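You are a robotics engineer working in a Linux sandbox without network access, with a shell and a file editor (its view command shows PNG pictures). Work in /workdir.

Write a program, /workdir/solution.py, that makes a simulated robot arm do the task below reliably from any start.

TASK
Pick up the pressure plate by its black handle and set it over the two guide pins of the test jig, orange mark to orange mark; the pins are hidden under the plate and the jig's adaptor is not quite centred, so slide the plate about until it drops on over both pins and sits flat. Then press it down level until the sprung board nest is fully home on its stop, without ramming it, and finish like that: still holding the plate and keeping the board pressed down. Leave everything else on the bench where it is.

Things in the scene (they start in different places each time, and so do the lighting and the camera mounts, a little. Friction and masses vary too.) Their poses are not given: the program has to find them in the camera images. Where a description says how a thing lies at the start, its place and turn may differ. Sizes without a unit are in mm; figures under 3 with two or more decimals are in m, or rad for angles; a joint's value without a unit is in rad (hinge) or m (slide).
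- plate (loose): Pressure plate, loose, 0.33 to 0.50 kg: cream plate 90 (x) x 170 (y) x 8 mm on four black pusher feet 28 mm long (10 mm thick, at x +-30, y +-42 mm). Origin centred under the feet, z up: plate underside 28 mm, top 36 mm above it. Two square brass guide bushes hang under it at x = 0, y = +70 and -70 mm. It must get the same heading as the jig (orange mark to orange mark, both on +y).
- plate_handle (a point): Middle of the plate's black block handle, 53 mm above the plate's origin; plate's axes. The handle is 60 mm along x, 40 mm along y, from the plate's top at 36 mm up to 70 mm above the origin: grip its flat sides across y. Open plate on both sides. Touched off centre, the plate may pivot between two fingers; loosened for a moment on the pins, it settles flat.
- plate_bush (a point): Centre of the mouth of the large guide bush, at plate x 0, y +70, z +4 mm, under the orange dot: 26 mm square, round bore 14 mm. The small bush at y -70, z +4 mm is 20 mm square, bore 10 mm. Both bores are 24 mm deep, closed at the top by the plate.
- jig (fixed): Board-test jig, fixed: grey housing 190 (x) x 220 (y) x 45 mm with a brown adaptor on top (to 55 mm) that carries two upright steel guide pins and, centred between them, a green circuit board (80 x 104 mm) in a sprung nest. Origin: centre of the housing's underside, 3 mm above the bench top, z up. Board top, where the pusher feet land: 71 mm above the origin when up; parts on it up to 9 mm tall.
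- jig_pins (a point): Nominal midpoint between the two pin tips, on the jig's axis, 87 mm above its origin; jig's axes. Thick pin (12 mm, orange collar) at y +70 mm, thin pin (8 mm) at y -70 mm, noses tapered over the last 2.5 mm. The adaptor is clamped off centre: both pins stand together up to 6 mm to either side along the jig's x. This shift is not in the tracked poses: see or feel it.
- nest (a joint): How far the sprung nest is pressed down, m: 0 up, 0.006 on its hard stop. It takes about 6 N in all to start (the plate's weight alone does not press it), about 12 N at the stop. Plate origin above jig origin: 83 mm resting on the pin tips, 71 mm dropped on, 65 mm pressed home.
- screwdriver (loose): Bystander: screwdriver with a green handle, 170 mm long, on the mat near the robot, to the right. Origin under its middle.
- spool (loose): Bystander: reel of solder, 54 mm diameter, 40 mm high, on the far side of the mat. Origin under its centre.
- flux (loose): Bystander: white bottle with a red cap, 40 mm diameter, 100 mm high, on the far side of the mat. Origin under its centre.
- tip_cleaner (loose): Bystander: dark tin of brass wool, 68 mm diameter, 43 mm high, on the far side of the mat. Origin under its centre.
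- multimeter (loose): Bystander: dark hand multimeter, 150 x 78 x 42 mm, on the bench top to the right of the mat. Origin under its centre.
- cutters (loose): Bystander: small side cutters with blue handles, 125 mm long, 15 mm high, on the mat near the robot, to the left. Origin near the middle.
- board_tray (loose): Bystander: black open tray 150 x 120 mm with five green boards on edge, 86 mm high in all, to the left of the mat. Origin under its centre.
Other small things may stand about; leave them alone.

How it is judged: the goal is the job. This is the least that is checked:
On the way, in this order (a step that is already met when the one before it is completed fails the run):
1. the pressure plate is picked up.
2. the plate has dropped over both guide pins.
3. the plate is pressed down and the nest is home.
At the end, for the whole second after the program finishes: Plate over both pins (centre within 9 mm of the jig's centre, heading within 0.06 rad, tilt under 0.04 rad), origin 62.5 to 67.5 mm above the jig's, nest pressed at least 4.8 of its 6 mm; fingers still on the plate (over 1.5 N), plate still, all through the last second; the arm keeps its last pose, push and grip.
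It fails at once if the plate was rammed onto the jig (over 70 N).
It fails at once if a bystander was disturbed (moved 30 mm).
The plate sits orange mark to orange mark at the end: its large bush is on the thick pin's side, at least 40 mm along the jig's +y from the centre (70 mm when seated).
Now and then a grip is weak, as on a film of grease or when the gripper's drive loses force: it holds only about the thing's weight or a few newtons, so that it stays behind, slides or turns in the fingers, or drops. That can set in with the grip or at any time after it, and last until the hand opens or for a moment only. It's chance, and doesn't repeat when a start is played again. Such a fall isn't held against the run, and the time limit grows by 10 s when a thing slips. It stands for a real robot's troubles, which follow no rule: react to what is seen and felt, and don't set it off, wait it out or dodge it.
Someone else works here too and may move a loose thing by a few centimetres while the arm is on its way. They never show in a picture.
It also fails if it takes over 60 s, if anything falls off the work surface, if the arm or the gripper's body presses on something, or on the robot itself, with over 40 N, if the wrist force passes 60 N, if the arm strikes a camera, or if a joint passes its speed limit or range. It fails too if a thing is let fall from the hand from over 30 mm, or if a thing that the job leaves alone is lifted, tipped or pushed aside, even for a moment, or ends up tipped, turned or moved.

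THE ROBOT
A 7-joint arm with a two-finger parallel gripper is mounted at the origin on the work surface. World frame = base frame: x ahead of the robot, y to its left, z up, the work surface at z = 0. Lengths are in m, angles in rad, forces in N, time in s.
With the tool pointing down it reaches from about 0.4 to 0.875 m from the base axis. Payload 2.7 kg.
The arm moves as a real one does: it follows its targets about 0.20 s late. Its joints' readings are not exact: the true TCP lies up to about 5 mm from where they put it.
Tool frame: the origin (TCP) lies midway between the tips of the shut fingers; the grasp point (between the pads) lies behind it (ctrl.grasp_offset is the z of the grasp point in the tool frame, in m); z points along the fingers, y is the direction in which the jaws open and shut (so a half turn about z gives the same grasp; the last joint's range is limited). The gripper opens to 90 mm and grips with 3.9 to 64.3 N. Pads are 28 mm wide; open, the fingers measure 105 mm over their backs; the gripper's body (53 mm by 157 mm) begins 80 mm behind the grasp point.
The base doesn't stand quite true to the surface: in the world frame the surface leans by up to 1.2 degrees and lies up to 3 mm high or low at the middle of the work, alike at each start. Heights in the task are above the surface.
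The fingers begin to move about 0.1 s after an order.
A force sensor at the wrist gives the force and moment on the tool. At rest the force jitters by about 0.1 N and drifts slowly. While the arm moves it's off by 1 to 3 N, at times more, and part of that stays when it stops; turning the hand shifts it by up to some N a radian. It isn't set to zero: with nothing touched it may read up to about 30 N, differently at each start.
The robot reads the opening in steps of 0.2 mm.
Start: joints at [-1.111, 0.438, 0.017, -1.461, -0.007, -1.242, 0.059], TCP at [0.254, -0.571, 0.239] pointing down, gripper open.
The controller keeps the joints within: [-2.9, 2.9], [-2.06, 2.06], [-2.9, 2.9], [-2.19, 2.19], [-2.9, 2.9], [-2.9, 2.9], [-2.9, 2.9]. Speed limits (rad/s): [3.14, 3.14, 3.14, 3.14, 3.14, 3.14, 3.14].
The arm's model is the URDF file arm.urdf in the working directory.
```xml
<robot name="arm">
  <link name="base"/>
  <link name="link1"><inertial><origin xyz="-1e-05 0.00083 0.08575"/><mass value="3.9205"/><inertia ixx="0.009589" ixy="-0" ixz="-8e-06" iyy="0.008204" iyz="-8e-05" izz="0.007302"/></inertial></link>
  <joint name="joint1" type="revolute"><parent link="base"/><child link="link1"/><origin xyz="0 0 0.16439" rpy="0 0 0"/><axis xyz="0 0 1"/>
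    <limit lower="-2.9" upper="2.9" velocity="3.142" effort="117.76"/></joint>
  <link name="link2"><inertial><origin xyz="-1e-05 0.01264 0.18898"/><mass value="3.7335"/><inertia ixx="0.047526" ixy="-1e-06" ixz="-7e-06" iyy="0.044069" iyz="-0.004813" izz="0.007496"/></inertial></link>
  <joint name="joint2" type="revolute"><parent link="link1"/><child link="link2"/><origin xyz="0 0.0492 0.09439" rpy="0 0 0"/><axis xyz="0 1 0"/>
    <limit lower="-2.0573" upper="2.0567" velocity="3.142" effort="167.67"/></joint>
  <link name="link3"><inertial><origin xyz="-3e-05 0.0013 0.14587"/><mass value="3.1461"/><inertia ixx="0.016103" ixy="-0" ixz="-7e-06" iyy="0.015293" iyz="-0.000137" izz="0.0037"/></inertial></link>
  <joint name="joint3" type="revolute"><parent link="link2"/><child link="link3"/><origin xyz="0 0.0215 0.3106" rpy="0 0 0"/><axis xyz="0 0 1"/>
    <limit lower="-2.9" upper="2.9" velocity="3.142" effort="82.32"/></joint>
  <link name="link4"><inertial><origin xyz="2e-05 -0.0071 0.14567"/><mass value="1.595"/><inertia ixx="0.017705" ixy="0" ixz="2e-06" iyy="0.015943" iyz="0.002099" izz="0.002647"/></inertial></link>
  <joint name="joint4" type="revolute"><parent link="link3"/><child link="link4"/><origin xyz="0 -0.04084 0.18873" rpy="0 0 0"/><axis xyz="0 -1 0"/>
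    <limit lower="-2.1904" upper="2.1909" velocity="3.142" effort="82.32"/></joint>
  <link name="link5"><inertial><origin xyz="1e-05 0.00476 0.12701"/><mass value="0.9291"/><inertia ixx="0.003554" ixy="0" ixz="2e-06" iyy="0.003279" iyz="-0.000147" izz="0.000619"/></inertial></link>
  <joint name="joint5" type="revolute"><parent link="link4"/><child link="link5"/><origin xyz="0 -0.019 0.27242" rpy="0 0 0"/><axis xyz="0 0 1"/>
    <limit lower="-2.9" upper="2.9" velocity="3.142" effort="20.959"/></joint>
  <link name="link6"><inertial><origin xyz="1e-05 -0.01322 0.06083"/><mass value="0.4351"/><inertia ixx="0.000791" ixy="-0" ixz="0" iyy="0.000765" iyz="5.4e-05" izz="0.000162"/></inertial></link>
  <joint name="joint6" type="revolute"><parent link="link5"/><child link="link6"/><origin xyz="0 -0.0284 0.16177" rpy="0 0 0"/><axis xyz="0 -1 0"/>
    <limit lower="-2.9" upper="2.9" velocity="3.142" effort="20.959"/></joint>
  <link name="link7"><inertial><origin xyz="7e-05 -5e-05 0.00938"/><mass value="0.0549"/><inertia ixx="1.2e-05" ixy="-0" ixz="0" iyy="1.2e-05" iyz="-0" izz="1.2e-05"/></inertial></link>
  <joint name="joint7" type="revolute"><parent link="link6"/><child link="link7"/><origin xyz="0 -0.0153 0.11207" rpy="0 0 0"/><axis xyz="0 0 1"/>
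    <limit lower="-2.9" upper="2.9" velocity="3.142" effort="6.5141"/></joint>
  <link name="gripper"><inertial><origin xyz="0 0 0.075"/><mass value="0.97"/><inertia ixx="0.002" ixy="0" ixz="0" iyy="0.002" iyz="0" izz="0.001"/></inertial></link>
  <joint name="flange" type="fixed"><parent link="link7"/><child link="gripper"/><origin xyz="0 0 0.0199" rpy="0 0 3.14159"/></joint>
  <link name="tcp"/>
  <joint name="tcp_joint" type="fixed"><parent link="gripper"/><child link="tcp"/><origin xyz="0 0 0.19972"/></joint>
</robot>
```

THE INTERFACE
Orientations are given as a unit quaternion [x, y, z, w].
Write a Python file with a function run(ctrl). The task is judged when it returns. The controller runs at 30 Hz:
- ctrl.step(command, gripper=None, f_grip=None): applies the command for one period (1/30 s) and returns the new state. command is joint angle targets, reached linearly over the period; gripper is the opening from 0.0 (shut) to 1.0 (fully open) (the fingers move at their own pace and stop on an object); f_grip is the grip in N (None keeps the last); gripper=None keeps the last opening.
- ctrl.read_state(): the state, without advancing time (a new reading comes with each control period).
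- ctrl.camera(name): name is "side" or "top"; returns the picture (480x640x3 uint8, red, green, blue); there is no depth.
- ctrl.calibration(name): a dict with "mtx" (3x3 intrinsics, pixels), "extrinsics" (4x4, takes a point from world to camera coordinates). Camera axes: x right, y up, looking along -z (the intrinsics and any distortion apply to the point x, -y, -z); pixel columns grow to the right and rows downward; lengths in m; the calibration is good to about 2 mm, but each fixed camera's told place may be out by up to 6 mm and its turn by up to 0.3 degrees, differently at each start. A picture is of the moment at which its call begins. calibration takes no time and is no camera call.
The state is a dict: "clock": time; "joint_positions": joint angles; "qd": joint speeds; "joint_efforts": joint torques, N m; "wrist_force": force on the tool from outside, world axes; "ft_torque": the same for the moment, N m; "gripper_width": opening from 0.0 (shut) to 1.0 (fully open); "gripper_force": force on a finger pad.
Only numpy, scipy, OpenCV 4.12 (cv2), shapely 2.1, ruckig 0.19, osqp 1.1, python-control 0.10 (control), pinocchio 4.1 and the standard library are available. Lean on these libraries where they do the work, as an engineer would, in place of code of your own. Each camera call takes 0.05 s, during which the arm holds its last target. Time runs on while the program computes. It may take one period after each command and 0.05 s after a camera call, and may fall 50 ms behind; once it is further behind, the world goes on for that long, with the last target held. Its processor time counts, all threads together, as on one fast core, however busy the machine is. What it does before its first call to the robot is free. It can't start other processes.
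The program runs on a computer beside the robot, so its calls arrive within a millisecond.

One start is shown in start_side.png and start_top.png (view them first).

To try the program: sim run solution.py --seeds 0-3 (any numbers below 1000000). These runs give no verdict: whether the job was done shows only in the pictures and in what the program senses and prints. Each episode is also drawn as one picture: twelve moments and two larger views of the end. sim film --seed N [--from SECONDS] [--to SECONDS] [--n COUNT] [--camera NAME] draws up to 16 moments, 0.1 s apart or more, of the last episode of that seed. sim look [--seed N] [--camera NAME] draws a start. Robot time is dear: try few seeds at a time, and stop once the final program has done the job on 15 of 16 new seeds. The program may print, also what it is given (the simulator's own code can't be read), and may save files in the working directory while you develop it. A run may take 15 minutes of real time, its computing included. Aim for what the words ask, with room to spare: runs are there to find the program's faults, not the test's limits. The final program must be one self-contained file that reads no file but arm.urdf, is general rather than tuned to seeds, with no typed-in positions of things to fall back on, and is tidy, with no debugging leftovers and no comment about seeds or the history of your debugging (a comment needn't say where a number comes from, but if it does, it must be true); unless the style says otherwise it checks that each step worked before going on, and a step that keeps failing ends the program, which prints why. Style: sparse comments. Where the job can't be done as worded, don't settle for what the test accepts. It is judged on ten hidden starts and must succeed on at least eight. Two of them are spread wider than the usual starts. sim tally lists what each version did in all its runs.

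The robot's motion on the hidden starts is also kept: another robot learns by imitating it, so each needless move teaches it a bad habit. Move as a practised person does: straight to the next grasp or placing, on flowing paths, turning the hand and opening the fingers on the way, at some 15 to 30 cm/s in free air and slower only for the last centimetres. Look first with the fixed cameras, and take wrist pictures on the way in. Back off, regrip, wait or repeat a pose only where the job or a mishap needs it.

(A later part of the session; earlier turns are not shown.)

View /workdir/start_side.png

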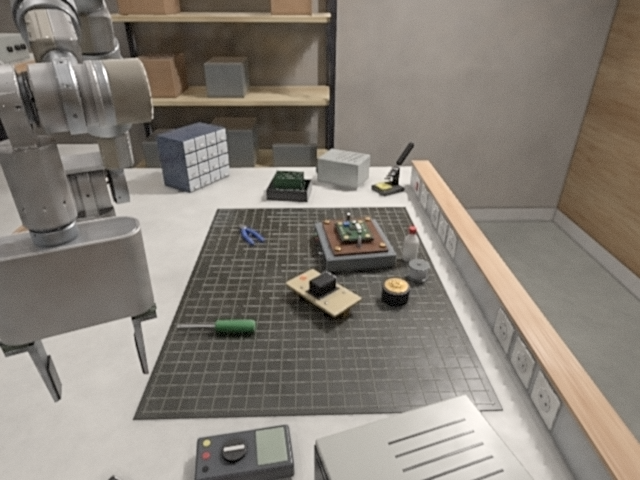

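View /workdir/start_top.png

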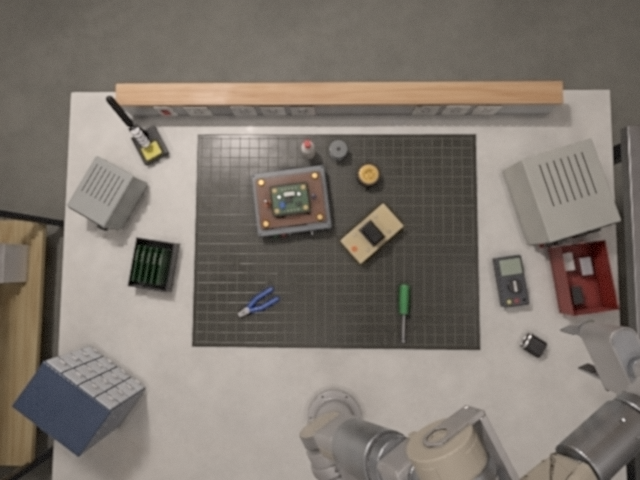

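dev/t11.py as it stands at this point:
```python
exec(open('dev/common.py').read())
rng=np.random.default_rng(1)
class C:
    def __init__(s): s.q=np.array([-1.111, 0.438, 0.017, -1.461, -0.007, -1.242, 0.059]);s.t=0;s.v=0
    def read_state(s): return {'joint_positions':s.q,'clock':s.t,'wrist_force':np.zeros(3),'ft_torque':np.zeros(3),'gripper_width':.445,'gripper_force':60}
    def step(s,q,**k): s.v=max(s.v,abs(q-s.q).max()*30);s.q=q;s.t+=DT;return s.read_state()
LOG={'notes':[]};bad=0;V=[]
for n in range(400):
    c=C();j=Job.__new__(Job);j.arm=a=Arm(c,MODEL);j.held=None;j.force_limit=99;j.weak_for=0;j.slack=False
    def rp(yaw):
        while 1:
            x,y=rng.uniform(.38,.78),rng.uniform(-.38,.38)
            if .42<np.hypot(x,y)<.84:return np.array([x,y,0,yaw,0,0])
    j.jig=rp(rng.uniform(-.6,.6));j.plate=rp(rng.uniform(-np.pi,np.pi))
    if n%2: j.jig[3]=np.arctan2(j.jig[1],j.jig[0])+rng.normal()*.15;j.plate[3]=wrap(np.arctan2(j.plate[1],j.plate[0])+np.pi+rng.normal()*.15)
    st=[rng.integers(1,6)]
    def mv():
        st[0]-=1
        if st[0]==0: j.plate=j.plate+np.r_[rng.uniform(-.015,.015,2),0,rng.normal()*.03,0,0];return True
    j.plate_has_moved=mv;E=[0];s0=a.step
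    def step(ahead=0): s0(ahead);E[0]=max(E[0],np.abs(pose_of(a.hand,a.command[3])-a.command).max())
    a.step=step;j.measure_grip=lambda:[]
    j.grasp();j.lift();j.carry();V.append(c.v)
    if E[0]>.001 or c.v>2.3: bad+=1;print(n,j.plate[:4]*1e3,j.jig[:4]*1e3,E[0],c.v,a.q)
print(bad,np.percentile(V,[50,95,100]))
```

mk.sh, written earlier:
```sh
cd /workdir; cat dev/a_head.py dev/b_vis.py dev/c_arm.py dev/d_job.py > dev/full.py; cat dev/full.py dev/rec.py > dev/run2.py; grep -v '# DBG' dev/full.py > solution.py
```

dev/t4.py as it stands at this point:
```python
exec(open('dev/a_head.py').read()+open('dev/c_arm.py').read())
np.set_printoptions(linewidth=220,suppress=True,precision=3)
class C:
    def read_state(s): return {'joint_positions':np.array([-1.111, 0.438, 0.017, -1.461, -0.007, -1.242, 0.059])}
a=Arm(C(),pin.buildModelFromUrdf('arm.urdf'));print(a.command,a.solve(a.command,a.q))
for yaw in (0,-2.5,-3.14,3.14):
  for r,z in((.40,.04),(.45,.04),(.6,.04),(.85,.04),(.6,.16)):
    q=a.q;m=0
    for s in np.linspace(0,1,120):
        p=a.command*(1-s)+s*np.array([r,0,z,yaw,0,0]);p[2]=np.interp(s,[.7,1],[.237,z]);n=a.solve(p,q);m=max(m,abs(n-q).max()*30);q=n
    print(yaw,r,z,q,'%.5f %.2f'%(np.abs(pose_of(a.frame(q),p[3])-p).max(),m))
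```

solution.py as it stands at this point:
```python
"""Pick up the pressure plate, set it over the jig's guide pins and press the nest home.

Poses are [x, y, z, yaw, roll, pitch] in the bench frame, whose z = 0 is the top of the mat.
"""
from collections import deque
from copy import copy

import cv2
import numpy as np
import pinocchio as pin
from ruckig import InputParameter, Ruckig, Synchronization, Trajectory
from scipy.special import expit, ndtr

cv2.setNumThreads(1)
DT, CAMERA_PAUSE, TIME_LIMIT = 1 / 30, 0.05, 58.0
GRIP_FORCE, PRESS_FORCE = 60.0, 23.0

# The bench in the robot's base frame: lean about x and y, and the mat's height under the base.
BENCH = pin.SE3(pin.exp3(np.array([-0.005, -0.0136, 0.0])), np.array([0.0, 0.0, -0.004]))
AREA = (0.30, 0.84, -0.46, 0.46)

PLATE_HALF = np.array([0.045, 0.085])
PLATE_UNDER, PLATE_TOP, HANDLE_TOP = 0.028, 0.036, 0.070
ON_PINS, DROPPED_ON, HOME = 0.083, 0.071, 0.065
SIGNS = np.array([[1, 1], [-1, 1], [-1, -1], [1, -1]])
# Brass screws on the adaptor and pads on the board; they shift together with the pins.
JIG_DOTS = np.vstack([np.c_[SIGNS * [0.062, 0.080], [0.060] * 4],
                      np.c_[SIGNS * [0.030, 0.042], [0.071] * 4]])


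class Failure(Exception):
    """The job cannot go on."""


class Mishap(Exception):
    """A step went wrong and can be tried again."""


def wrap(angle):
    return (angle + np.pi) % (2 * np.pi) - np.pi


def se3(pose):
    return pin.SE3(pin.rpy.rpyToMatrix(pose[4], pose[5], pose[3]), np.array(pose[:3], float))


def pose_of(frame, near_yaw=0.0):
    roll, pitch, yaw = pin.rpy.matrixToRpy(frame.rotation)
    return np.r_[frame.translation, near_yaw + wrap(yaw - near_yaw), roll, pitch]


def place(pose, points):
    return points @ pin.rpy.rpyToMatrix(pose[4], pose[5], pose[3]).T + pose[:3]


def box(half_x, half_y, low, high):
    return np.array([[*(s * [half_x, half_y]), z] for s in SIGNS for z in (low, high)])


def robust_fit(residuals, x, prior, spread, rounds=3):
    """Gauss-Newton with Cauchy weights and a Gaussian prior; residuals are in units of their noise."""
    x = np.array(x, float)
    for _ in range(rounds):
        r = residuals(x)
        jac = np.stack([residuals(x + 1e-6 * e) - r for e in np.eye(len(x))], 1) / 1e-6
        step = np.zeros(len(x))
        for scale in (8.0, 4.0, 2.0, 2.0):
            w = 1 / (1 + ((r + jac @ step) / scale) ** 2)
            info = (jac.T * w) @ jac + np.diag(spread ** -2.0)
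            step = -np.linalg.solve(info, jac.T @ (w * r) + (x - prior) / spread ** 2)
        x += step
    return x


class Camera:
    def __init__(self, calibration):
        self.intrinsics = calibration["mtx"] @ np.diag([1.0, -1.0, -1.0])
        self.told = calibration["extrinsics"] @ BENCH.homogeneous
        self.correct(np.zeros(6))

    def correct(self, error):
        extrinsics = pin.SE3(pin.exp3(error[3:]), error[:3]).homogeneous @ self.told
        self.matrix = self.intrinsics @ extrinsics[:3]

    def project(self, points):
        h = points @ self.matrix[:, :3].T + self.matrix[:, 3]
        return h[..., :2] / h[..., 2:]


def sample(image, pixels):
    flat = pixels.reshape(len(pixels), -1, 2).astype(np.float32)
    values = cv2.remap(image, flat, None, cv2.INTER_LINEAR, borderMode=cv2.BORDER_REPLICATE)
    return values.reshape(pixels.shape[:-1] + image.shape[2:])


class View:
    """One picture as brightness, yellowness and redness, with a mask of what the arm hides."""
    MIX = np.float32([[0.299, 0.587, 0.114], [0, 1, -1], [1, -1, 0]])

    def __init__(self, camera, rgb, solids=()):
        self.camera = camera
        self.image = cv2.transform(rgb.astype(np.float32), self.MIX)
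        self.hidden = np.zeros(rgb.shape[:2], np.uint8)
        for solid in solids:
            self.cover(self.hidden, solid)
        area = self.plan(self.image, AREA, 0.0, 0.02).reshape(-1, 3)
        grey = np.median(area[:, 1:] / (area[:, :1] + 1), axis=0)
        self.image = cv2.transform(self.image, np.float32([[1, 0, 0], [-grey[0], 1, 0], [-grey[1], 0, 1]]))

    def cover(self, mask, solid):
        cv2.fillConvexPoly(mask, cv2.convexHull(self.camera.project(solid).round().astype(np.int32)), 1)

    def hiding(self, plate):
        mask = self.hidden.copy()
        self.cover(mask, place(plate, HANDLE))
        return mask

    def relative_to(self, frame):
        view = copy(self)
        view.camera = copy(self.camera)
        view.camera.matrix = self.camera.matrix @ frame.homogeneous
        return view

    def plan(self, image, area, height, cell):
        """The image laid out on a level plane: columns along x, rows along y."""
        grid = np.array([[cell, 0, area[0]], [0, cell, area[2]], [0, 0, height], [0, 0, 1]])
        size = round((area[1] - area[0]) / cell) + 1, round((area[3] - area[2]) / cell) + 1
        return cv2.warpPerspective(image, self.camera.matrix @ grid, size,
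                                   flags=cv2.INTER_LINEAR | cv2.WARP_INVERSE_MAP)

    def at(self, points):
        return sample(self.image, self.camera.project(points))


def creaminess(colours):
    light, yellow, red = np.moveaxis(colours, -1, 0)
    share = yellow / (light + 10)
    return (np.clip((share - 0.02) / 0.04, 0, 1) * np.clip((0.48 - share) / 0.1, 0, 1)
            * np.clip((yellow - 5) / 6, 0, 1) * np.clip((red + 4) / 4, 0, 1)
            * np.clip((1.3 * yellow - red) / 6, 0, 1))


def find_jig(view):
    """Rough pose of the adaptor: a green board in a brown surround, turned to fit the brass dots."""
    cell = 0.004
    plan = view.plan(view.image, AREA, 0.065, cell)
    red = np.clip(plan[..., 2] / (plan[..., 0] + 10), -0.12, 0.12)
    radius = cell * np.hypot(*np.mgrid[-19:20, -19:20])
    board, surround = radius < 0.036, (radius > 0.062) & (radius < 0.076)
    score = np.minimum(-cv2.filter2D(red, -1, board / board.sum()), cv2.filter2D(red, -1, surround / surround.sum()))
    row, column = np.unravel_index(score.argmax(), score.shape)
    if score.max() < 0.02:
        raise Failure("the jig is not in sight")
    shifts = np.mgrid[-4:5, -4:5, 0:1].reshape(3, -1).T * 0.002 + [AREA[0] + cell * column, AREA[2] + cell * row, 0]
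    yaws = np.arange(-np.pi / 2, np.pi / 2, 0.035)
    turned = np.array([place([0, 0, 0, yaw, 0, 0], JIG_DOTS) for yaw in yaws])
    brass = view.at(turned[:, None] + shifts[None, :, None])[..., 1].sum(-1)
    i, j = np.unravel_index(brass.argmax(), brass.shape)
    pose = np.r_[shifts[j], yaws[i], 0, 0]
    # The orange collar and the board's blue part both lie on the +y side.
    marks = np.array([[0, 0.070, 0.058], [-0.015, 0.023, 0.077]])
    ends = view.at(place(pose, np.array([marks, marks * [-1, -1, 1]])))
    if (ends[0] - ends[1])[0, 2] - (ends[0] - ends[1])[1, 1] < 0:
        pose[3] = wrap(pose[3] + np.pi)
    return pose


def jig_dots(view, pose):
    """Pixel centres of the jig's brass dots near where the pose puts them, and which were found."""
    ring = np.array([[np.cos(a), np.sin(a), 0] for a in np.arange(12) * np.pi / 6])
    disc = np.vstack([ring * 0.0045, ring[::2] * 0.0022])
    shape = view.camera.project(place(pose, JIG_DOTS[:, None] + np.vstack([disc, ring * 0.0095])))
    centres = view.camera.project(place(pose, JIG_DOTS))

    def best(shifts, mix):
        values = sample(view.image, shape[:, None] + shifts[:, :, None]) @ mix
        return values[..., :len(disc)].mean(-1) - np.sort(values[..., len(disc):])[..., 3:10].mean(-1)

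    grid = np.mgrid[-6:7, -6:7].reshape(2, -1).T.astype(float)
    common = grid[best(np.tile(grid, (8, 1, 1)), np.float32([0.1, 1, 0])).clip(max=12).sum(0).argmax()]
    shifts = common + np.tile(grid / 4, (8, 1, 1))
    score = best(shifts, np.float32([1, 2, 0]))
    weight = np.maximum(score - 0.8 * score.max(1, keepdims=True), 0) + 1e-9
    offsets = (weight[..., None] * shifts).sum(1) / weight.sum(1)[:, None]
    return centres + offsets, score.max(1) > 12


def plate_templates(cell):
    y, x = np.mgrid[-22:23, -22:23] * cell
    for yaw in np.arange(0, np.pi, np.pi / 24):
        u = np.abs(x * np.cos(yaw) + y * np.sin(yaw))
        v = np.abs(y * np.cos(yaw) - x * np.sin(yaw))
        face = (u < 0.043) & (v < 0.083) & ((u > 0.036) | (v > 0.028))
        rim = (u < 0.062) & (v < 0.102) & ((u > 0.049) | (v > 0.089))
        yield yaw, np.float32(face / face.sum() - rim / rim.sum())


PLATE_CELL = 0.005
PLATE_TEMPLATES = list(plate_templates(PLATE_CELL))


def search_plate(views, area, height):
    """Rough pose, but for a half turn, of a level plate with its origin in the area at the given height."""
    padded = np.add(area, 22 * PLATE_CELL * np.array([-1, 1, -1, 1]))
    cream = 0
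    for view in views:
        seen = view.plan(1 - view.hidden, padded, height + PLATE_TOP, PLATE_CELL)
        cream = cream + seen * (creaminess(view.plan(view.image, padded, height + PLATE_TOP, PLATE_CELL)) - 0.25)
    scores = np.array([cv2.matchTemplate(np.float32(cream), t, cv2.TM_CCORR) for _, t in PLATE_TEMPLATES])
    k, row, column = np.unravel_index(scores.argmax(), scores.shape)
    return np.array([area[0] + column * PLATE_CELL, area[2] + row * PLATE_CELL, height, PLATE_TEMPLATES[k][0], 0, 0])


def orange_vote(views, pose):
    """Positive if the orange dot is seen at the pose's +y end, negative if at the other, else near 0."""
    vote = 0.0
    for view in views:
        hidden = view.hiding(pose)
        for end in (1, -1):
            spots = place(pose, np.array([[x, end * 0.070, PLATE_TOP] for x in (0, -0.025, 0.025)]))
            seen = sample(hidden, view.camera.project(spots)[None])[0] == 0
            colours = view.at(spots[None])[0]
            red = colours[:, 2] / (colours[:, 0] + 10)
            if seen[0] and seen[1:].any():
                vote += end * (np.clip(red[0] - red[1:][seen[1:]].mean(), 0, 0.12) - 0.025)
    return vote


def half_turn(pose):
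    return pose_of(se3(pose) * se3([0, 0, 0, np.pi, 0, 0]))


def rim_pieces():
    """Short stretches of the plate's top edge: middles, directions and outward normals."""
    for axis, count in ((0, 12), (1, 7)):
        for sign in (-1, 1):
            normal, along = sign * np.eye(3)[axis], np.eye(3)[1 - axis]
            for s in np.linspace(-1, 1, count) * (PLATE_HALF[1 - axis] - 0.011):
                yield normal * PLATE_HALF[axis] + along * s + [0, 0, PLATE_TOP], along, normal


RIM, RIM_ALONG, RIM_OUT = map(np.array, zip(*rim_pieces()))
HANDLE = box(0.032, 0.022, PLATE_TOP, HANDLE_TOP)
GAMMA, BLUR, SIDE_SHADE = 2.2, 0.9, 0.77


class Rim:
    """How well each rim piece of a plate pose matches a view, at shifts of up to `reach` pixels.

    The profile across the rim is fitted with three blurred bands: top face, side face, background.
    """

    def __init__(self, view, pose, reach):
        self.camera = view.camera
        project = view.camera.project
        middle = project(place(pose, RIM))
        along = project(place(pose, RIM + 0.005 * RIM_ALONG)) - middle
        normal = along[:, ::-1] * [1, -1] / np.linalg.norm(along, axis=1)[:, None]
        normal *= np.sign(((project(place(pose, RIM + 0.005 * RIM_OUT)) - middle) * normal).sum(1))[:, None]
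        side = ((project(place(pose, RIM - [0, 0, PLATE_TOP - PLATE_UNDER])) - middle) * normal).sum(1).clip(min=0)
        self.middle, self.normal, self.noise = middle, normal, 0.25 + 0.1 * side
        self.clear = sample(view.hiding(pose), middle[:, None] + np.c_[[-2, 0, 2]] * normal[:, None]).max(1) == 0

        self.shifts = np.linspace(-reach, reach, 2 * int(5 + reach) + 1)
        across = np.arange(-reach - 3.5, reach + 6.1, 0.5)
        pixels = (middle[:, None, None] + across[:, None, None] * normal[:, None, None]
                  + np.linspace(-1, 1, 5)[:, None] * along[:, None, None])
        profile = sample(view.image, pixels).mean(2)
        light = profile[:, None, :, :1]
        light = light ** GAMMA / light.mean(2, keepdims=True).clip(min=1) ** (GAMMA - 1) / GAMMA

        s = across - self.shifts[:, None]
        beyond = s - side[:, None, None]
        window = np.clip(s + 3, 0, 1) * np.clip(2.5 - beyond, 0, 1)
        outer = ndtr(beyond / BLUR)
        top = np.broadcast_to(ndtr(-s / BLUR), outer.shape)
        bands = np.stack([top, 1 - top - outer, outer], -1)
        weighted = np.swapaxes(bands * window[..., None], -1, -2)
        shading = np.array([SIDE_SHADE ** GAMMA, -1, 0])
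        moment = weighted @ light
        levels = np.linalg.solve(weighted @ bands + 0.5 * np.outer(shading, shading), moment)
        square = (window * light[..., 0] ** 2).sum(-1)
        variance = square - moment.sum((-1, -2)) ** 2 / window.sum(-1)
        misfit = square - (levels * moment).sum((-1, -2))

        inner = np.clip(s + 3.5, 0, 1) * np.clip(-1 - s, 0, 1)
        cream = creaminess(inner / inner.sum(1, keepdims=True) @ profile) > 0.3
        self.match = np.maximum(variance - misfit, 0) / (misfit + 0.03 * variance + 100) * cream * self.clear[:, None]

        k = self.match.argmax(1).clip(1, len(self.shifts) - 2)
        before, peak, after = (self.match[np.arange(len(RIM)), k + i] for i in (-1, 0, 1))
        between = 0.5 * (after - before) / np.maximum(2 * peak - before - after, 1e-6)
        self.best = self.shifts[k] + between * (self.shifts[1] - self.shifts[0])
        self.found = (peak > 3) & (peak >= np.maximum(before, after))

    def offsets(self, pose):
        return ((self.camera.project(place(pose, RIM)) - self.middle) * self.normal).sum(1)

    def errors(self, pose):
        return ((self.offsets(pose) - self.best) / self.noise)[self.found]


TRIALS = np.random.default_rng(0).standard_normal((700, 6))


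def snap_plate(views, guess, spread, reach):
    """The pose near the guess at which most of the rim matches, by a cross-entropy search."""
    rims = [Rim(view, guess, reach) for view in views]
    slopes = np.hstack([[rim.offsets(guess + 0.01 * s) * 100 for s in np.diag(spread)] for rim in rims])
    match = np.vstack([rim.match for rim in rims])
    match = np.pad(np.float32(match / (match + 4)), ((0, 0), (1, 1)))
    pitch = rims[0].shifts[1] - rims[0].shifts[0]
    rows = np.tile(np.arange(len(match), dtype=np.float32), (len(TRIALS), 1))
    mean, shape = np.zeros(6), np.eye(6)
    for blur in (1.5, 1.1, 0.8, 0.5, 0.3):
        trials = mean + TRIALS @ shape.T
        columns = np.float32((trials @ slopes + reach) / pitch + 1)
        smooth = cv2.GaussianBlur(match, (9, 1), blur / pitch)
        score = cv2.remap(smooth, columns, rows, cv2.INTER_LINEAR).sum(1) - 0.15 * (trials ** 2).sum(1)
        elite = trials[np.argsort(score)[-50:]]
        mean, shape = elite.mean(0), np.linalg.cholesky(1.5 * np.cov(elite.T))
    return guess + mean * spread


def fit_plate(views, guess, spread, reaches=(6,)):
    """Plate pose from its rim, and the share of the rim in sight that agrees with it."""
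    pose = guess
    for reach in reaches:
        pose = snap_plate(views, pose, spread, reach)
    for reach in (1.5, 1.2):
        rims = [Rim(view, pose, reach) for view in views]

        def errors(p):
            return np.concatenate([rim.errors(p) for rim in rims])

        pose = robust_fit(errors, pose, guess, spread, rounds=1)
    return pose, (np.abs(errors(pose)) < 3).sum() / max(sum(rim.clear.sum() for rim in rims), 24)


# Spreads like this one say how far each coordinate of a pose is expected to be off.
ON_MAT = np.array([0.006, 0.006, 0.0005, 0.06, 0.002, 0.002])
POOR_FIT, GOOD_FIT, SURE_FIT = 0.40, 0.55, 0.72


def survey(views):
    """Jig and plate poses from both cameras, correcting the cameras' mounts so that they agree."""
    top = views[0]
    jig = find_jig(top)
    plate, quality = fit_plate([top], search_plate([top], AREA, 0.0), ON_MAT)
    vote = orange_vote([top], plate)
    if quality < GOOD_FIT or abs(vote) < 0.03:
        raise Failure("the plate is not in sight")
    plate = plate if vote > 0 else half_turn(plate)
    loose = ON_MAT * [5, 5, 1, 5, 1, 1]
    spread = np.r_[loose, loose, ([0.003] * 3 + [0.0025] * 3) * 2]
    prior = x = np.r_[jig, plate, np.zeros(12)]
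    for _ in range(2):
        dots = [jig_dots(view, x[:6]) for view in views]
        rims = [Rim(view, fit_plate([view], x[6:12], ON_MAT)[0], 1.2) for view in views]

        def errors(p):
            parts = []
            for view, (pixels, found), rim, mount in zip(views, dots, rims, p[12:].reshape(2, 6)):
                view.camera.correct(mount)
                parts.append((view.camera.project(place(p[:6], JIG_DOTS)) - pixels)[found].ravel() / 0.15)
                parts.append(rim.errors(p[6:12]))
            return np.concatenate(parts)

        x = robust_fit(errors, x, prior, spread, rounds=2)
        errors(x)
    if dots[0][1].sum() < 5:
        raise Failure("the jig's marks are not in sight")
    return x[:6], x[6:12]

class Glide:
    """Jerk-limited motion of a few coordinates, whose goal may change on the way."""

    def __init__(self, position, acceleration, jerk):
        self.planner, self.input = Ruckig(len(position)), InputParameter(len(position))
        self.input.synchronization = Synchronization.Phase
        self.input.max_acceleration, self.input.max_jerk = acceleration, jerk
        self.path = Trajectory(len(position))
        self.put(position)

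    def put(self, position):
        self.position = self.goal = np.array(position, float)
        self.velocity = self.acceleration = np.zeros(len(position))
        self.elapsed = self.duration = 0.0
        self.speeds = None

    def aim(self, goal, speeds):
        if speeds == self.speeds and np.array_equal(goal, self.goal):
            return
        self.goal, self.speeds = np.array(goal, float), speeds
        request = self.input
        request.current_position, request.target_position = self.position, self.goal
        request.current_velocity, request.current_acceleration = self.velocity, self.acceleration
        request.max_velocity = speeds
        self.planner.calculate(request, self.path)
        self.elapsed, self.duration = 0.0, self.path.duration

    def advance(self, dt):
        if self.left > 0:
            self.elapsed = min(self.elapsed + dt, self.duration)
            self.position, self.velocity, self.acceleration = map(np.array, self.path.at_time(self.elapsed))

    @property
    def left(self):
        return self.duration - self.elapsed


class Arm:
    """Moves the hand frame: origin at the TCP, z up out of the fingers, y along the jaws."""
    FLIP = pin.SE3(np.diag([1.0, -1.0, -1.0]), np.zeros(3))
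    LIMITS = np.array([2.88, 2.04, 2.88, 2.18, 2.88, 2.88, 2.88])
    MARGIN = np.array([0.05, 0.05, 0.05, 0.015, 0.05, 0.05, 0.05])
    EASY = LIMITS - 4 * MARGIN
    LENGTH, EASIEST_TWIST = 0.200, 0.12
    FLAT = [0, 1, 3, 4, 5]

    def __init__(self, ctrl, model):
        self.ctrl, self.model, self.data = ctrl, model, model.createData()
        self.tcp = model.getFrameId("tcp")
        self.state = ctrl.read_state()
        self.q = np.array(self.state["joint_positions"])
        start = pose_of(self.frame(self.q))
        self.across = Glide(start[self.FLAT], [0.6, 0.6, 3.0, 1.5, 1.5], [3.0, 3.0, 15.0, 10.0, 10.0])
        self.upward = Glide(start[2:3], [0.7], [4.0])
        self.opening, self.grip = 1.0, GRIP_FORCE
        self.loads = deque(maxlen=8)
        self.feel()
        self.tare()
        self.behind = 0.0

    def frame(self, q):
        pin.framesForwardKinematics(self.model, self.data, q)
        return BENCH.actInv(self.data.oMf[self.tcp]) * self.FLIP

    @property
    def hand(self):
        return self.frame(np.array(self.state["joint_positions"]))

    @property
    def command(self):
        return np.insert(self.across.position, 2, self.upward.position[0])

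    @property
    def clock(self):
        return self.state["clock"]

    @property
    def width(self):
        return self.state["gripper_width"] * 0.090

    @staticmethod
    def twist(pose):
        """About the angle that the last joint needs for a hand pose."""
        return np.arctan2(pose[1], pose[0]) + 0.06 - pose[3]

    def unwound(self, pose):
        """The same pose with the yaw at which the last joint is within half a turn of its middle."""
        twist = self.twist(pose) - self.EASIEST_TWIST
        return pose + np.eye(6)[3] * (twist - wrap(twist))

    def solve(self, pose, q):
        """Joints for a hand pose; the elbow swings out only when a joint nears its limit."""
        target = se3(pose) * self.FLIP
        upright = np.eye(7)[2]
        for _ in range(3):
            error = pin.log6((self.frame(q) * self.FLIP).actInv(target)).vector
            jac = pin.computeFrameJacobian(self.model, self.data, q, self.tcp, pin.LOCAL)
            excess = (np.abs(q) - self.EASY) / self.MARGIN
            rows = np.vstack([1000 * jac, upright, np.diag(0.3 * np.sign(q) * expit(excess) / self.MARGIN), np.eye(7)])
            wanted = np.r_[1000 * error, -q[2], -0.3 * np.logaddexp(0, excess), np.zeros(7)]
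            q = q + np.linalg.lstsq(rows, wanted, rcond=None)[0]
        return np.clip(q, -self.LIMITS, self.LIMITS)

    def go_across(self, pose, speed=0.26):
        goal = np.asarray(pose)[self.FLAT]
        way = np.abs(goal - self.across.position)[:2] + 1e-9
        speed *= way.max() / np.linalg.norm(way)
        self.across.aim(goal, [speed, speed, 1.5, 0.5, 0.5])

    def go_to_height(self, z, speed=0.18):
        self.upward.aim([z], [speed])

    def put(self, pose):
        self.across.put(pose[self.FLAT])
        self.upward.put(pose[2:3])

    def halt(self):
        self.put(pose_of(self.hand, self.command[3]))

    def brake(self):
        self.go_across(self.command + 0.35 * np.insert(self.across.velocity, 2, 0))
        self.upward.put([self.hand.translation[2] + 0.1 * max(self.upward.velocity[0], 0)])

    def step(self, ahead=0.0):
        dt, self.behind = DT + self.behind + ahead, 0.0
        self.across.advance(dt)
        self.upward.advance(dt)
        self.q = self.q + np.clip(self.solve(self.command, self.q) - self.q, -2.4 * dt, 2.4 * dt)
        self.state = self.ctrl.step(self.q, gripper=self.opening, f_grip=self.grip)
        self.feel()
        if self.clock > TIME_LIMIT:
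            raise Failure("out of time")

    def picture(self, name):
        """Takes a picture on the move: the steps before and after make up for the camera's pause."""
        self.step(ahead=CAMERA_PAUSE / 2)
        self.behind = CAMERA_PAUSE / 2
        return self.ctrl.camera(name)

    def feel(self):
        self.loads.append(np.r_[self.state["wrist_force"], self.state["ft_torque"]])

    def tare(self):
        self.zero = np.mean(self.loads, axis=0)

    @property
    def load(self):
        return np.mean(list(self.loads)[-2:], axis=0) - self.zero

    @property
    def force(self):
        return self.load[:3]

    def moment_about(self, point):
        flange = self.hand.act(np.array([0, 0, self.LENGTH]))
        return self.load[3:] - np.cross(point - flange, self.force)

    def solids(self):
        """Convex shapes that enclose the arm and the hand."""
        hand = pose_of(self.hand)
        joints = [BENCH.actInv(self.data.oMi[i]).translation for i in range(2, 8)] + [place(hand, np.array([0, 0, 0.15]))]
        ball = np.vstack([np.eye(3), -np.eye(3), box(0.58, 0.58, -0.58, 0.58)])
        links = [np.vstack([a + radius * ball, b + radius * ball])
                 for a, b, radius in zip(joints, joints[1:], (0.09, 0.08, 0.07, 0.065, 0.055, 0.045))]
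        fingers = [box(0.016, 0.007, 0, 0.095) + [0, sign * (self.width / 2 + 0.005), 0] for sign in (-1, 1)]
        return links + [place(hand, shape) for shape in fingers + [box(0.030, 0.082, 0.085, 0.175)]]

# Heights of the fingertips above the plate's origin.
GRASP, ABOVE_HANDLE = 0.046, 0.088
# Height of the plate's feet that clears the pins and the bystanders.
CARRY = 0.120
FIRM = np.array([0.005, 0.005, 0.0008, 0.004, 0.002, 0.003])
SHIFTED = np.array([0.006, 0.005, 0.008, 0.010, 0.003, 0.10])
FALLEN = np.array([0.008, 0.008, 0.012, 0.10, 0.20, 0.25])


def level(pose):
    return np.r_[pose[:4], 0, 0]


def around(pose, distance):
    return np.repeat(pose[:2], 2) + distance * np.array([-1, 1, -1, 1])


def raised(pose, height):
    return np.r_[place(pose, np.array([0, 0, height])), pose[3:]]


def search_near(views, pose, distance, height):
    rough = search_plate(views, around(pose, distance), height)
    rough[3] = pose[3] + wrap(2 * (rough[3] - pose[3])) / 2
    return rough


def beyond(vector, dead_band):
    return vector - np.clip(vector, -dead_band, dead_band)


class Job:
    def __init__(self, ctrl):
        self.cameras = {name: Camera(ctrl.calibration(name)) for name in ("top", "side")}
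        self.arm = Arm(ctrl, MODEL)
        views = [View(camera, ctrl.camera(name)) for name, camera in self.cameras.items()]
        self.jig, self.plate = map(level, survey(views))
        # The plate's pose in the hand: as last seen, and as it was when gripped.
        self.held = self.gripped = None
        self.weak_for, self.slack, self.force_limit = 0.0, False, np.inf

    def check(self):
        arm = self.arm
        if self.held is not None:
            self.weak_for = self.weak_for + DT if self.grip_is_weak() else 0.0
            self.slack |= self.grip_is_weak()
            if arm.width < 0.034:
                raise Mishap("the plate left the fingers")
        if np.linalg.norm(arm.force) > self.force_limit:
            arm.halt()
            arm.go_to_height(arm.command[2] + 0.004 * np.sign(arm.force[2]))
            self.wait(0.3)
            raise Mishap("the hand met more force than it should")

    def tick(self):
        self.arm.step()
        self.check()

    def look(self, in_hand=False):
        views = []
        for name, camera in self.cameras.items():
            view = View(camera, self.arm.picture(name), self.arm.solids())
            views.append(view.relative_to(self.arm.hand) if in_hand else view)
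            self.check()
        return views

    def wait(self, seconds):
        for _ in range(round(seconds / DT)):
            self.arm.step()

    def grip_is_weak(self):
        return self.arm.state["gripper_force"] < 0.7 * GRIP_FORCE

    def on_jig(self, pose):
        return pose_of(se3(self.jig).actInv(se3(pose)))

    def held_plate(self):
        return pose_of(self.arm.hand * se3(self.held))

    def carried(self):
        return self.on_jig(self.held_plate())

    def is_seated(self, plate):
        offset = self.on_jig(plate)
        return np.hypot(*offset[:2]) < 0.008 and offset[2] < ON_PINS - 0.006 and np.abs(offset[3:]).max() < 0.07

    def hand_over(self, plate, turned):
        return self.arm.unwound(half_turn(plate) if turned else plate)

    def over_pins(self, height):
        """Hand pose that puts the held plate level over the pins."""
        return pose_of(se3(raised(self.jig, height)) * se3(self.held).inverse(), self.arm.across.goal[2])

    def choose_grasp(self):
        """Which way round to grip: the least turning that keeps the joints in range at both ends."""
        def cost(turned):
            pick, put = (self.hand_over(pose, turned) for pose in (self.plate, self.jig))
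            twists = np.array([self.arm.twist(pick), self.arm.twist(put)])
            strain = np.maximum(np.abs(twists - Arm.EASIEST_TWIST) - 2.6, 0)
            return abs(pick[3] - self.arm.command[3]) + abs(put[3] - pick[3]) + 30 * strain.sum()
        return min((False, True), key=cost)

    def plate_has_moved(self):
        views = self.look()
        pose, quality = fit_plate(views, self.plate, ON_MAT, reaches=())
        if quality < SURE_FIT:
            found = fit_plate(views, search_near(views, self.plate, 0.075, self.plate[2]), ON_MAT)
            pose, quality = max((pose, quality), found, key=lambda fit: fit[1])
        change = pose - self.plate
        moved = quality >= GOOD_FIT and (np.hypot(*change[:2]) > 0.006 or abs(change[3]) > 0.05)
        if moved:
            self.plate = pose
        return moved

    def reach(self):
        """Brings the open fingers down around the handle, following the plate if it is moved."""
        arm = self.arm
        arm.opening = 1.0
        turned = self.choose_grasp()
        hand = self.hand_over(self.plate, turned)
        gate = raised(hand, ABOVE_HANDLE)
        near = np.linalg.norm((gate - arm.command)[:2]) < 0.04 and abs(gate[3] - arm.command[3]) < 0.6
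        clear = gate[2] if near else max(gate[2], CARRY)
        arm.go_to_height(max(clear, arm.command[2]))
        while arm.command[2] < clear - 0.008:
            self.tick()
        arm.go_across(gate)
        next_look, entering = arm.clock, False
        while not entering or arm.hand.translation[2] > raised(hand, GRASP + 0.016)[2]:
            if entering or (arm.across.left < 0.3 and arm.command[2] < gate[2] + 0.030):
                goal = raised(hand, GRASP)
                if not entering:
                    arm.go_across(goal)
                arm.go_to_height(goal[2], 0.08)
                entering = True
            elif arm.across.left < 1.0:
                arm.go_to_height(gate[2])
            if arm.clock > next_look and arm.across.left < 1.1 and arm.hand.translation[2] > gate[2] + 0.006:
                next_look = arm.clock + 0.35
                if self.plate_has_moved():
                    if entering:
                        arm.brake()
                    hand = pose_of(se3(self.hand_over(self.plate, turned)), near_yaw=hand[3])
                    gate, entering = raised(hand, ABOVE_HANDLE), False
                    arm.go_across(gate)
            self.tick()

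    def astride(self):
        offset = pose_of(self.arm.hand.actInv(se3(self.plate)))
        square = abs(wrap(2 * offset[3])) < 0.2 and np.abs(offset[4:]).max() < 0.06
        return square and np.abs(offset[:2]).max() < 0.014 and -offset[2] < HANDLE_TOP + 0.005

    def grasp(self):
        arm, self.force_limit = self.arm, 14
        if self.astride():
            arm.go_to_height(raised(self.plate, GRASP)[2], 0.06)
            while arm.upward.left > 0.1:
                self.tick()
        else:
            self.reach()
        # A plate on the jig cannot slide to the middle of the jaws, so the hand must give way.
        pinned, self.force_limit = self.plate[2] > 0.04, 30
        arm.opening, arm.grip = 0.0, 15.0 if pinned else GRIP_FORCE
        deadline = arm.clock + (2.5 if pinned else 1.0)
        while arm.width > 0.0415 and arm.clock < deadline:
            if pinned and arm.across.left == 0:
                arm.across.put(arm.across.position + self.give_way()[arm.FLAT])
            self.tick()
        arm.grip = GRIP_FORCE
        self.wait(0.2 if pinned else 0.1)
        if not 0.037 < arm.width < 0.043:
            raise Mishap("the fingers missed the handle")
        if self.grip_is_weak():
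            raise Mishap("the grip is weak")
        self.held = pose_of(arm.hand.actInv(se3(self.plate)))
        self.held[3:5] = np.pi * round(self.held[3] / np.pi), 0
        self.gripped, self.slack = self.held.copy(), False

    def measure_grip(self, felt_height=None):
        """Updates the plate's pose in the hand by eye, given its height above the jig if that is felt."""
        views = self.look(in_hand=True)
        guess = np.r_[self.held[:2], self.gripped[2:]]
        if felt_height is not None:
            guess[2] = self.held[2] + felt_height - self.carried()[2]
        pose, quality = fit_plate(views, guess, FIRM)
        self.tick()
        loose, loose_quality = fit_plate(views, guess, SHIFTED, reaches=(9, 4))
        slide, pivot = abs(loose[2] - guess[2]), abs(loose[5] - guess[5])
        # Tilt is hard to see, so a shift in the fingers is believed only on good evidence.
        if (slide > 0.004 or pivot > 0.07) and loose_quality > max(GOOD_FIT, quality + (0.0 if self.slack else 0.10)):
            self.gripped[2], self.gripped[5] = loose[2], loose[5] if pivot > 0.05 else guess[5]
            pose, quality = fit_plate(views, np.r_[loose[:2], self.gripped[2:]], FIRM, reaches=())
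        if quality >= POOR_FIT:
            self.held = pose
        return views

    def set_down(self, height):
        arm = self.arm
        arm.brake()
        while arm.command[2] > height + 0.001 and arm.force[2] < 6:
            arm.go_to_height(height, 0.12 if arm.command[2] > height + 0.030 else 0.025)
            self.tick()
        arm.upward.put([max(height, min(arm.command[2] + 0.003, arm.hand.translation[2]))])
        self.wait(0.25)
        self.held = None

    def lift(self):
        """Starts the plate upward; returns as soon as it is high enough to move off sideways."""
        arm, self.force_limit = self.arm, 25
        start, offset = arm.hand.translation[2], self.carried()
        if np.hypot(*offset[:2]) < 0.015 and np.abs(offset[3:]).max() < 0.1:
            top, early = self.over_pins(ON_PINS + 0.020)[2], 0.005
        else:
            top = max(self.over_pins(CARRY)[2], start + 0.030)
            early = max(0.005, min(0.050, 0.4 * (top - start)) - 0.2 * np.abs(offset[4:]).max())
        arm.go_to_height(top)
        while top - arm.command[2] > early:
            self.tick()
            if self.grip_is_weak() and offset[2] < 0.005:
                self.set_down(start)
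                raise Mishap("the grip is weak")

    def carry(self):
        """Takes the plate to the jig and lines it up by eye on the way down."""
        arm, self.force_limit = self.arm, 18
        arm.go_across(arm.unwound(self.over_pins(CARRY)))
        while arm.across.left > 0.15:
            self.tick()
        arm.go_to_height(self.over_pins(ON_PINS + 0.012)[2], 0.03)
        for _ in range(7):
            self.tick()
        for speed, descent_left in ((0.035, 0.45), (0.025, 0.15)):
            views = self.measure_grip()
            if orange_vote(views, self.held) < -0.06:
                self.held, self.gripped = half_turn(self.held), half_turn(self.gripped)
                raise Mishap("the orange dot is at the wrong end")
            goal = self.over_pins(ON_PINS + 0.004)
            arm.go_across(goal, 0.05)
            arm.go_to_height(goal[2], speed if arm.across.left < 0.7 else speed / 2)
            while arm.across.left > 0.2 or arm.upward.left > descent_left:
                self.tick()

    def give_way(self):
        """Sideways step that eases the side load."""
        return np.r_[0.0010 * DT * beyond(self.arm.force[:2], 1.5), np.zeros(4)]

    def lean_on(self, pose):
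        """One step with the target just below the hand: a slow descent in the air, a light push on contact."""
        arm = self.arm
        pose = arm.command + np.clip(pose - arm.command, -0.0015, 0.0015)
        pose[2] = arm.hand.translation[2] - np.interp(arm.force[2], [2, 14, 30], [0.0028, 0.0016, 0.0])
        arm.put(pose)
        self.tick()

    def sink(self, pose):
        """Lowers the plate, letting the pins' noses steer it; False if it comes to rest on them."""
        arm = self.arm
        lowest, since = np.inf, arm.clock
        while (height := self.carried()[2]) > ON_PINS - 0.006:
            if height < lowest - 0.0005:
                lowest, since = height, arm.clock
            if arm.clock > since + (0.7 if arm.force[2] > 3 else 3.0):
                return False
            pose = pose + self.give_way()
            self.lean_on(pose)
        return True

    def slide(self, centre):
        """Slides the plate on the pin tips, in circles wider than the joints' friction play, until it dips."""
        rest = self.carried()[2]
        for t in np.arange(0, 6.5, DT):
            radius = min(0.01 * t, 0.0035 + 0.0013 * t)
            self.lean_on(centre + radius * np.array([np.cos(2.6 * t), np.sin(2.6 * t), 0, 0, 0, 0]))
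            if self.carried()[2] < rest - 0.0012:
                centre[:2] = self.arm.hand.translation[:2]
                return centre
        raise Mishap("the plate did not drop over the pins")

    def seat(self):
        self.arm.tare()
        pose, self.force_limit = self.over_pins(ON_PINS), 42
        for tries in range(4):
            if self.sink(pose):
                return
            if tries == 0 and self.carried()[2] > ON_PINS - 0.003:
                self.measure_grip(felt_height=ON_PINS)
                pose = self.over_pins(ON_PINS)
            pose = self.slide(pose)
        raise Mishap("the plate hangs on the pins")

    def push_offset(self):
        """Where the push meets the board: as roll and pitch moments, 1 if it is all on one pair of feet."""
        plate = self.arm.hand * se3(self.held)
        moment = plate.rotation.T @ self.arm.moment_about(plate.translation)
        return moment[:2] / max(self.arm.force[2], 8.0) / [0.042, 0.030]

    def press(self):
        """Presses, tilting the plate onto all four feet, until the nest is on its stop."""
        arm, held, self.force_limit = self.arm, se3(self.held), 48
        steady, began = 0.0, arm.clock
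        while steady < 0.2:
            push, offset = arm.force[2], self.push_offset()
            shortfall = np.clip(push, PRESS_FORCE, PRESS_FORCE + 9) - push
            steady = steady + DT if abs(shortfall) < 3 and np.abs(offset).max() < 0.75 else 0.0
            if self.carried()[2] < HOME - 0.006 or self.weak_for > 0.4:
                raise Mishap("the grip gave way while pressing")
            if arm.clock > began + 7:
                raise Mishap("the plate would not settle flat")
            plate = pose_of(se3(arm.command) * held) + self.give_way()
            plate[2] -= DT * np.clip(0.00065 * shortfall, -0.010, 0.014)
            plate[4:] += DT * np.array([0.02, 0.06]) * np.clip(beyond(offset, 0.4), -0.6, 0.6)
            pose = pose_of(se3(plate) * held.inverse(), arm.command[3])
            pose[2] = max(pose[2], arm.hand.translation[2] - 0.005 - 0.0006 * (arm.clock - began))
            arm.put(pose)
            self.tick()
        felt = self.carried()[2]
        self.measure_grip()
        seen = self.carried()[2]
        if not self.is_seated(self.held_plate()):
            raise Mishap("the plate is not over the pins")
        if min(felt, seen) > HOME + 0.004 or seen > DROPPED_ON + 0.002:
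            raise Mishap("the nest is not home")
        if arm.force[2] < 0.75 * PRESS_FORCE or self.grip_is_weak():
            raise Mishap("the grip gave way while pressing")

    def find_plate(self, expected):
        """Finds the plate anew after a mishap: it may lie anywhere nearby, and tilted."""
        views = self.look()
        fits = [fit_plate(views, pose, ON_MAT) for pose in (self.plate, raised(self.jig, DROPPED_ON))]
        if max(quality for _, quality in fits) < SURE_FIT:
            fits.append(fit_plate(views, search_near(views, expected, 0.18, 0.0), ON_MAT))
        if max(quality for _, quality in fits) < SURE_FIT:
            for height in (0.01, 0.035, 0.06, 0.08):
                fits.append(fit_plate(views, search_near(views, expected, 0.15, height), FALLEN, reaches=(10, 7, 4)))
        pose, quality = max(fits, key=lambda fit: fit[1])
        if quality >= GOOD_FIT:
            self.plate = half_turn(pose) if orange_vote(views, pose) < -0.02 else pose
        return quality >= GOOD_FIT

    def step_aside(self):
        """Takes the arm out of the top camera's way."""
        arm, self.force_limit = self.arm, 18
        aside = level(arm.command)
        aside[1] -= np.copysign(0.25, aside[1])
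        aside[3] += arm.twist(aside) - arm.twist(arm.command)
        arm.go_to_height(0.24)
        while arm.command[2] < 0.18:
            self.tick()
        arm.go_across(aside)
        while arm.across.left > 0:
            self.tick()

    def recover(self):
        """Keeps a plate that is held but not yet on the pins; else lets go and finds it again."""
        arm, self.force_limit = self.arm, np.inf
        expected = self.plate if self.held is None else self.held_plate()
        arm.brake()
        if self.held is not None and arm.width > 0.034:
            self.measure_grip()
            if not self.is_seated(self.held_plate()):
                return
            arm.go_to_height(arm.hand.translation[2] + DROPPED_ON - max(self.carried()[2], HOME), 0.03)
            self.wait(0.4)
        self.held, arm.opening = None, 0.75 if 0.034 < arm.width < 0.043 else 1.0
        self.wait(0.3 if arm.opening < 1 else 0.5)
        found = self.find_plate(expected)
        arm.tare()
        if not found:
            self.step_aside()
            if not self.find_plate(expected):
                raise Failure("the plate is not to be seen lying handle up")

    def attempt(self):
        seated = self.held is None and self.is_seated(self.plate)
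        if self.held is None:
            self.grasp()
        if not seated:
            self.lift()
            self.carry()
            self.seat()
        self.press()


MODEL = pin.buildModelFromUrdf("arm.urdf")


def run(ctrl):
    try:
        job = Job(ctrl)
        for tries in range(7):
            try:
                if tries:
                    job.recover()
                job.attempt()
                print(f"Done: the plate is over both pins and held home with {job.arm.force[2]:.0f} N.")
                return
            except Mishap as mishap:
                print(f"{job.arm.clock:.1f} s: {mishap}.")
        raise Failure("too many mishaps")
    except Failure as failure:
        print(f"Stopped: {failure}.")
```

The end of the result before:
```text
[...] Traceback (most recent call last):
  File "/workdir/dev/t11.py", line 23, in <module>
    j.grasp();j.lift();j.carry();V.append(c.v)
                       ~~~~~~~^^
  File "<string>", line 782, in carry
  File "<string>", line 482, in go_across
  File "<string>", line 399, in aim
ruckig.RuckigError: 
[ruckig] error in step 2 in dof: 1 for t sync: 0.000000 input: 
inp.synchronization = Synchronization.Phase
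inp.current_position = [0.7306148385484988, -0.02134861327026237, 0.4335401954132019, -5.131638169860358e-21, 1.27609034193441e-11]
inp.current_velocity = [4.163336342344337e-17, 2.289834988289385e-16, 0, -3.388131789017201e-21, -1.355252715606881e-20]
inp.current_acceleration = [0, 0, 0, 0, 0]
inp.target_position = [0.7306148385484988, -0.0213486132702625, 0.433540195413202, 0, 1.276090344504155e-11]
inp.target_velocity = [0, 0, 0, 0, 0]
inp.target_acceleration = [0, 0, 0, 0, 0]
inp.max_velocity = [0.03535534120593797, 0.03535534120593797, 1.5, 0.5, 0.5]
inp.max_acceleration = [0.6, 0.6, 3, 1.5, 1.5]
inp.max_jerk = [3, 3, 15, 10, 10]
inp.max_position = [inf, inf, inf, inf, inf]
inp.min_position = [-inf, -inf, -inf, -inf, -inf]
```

```bash
cd /workdir; python - <<'E'
s=open('dev/c_arm.py').read()
old=s[s.index("        request.current_position"):s.index("        request.max_velocity")]
new='''        # Rounded, because the planner cannot time moves that are mere numerical dust.
        request.current_position, request.target_position = self.position.round(6), self.goal.round(6)
        request.current_velocity, request.current_acceleration = self.velocity.round(6), self.acceleration.round(6)
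'''
s=s.replace(old,new)
open('dev/c_arm.py','w').write(s)
E
sh dev/mk.sh; OMP_NUM_THREADS=1 python dev/t11.py 2>&1| tail -40; wc -l solution.py
```

```text
215 [  402.4   224.1     0.  -2736.1] [ 438.2 -305.7    0.  -630.9] 0.003049805618251966 2.4000000000000004 [ 0.1  0.7 -0.9 -1.7  0.6 -1.1  2.7]
220 [ 509.3   50.6    0.  3125.1] [486.  133.4   0.  178.2] 2.056451295057082e-05 2.3026093448017253 [-0.2  0.2  0.7 -2.  -0.2 -0.9 -2.7]
221 [ 422.7 -174.9    0.  2806.2] [ 468.3 -328.5    0.  -591.5] 0.006791932683956503 2.4000000000000004 [-0.   0.7 -0.9 -1.6  0.6 -1.1  2.7]
229 [ 480.4 -300.7    0.  2554.1] [581.8 -36.    0.   25.5] 0.025337932359264848 2.4000000000000004 [ 0.5  0.7 -0.8 -1.6  0.5 -1.1  2.7]
233 [ 537.9 -319.3    0.  2510.7] [566.9 181.8   0.  480.1] 3.158139457815068e-05 2.329997348527828 [ 0.8  0.7 -0.7 -1.6  0.4 -1.1  2.7]
241 [ 744. -328.    0. 2525.] [ 407.  -150.3    0.  -252. ] 0.09933354094814106 2.4000000000000004 [ 0.4  0.5 -0.9 -1.9  0.5 -0.9  2.7]
243 [ 733.1  -93.6    0.  3018.1] [ 756.9 -192.7    0.  -202.4] 0.0023689717776069763 2.4000000000000004 [ 0.1  1.1 -0.9 -0.9  0.8 -1.4  2.8]
245 [ 685.8   62.7    0.  3068. ] [509.1 293.4   0.  572. ] 0.02980063308593195 2.4000000000000004 [ 1.1  0.7 -0.8 -1.5  0.6 -1.1  2.7]
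249 [  696.5   321.3     0.  -2652.8] [ 695.6 -262.6    0.  -305.2] 2.0827017838787043e-05 2.306462476828714 [-0.3  0.7 -0.  -1.2 -0.  -1.2 -0. ]
263 [  432.6    96.3     0.  -2809.1] [ 526.7 -232.8    0.  -480.1] 0.06714875215863227 2.4000000000000004 [-0.4  0.4 -0.  -1.7  0.  -1.   0.1]
277 [ 426.5 -374.9    0.  2360.7] [ 449.9 -371.3    0.  -615.9] 0.0024724935485931354 2.4000000000000004 [-0.1  0.7 -0.8 -1.6  0.5 -1.1  2.7]
279 [ 432.3 -356.4    0.  2419.4] [ 601.5 -252.4    0.  -407.6] 0.01630269005410767 2.4000000000000004 [ 0.1  0.9 -0.9 -1.3  0.7 -1.2  2.7]
281 [  777.6   -49.5     0.  -3129.2] [ 628.2  -49.1    0.  -187.9] 2.2096066699006656e-05 2.35600473898331 [-0.   0.5 -0.  -1.6 -0.  -1.   0.2]
283 [ 387.1 -335.9    0.  2575.7] [ 492.1 -235.1    0.  -607.6] 0.03238524999208181 2.4000000000000004 [-0.4  0.4 -0.  -1.8  0.  -0.9  0.2]
287 [ 375.4 -172.1    0.  2873.3] [480.3 138.2   0.  238.8] 0.0903288863860352 2.4000000000000004 [ 0.4  0.3 -0.  -1.9 -0.  -0.9  0.1]
289 [  502.1   157.4     0.  -2733.5] [547.6 245.8   0.  431. ] 0.005477400407065236 2.4000000000000004 [ 0.5  0.5 -0.  -1.7 -0.  -1.   0.1]
291 [ 543.5 -160.6    0.  2708.1] [437.9  68.2   0.  113.7] 0.12349916324958032 2.400000000000002 [ 1.   0.6 -1.1 -1.9  0.6 -1.   2.7]
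293 [ 532.7 -273.5    0.  2584.8] [ 720.3 -356.2    0.  -369.2] 0.001158633501738348 2.4000000000000004 [-0.1  1.1 -0.9 -0.8  0.8 -1.5  2.8]
295 [ 523.4 -318.9    0.  2535.7] [ 505.5 -358.9    0.  -674.5] 0.005627793347738219 2.4000000000000004 [-0.   0.9 -1.  -1.4  0.7 -1.2  2.7]
301 [ 761.3  -65.7    0.  2971.9] [715.2 246.6   0.  440.9] 0.003921495411379539 2.4000000000000004 [ 0.7  1.  -0.8 -1.   0.7 -1.4  2.7]
303 [  743.6   354.7     0.  -2744. ] [561.1  84.4   0.  132.7] 1.9614867445394424e-05 2.3502388836552663 [ 0.8  0.8 -0.9 -1.6  0.6 -1.1  2.7]
307 [ 634.5 -245.7    0.  2792.9] [768.  133.5   0.  193.3] 0.04109967031515405 2.4000000000000004 [ 0.5  1.1 -1.  -0.9  0.9 -1.5  2.8]
315 [ 544.3 -358.2    0.  2660.8] [ 568.1 -304.8    0.  -415.1] 3.106594881364293e-05 2.39794653992351 [-0.4  0.5 -0.  -1.5  0.  -1.1 -0. ]
319 [  551.3   231.7     0.  -2702.4] [444.9 149.1   0.  331. ] 0.0019480679459471517 2.4000000000000004 [ 0.4  0.2 -0.  -2.  -0.  -0.9  0.1]
326 [  474.3   131.8     0.  -2685.3] [731.   95.4   0.  110.7] 0.009045220883646251 2.4000000000000004 [ 0.2  0.7 -0.  -1.2 -0.  -1.2  0.1]
327 [  497.3    82.9     0.  -3063.6] [ 485.6 -233.6    0.  -419.3] 0.002403347032103653 2.4000000000000004 [ 0.2  0.7 -0.9 -1.7  0.6 -1.1  2.7]
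339 [ 697.1 -321.2    0.  2572. ] [467.7  26.8   0.  188.4] 0.05089260596199496 2.4000000000000004 [ 0.8  0.5 -0.8 -1.9  0.4 -1.   2.7]
345 [  686.    190.      0.  -2955.9] [608.8 149.7   0.  318.4] 2.3027626983918026e-05 2.3205236621722842 [ 0.8  0.8 -0.8 -1.4  0.6 -1.2  2.7]
349 [ 543.8 -153.1    0.  2721.8] [652.1 304.6   0.  433.7] 0.01497035241425948 2.4000000000000004 [ 0.9  1.  -1.  -1.1  0.8 -1.4  2.7]
353 [  512.    314.9     0.  -2613.4] [386.1 308.5   0.  697. ] 0.07644618833184191 2.400000000000002 [ 1.4  0.6 -0.9 -1.8  0.6 -1.   2.7]
365 [  748.8   139.3     0.  -2909.1] [628.  106.5   0.   31.8] 2.2031596615512683e-05 2.3793825830804503 [ 0.2  0.5 -0.  -1.6 -0.  -1.   0.2]
367 [  697.5   328.1     0.  -2624.9] [ 688.3 -111.7    0.  -331.6] 0.00946636732066386 2.4000000000000004 [-0.1  0.6 -0.  -1.4 -0.  -1.1  0.2]
369 [  473.2   136.3     0.  -2796.1] [ 447.6 -121.7    0.  -258.9] 0.045489774582630815 2.4000000000000004 [-0.2  0.2 -0.  -2.  -0.  -0.9  0.1]
371 [  471.9   159.1     0.  -2651.5] [614.7  25.8   0.  -57.2] 0.017817347170661524 2.4000000000000004 [ 0.1  0.5 -0.  -1.6 -0.  -1.   0.2]
375 [ 485.8 -209.1    0.  2917.8] [ 525.4 -159.1    0.  -360.5] 0.021910684175225015 2.4000000000000004 [-0.2  0.4 -0.  -1.8 -0.  -1.   0.1]
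379 [  497.2    66.2     0.  -2982.7] [520.9 141.7   0.   97.1] 0.03190199236596847 2.4000000000000004 [ 0.3  0.4 -0.  -1.8 -0.  -0.9  0.2]
383 [ 679.8 -276.4    0.  2810.5] [436.6 261.8   0.  437. ] 0.0023306381252190533 2.4000000000000004 [ 0.6  0.3 -0.  -1.9 -0.  -0.9  0.2]
391 [ 410.9 -339.2    0.  2355.3] [507.4  67.8   0.  249.4] 0.05154752127140938 2.4000000000000004 [ 0.8  0.6 -0.8 -1.8  0.5 -1.   2.7]
399 [ 571.6 -344.5    0.  2469. ] [592.6 184.4   0.  331.4] 0.005506945723686929 2.4000000000000004 [ 0.9  0.8 -0.9 -1.4  0.6 -1.2  2.7]
86 [1.7 2.4 2.4]
943 solution.py
```

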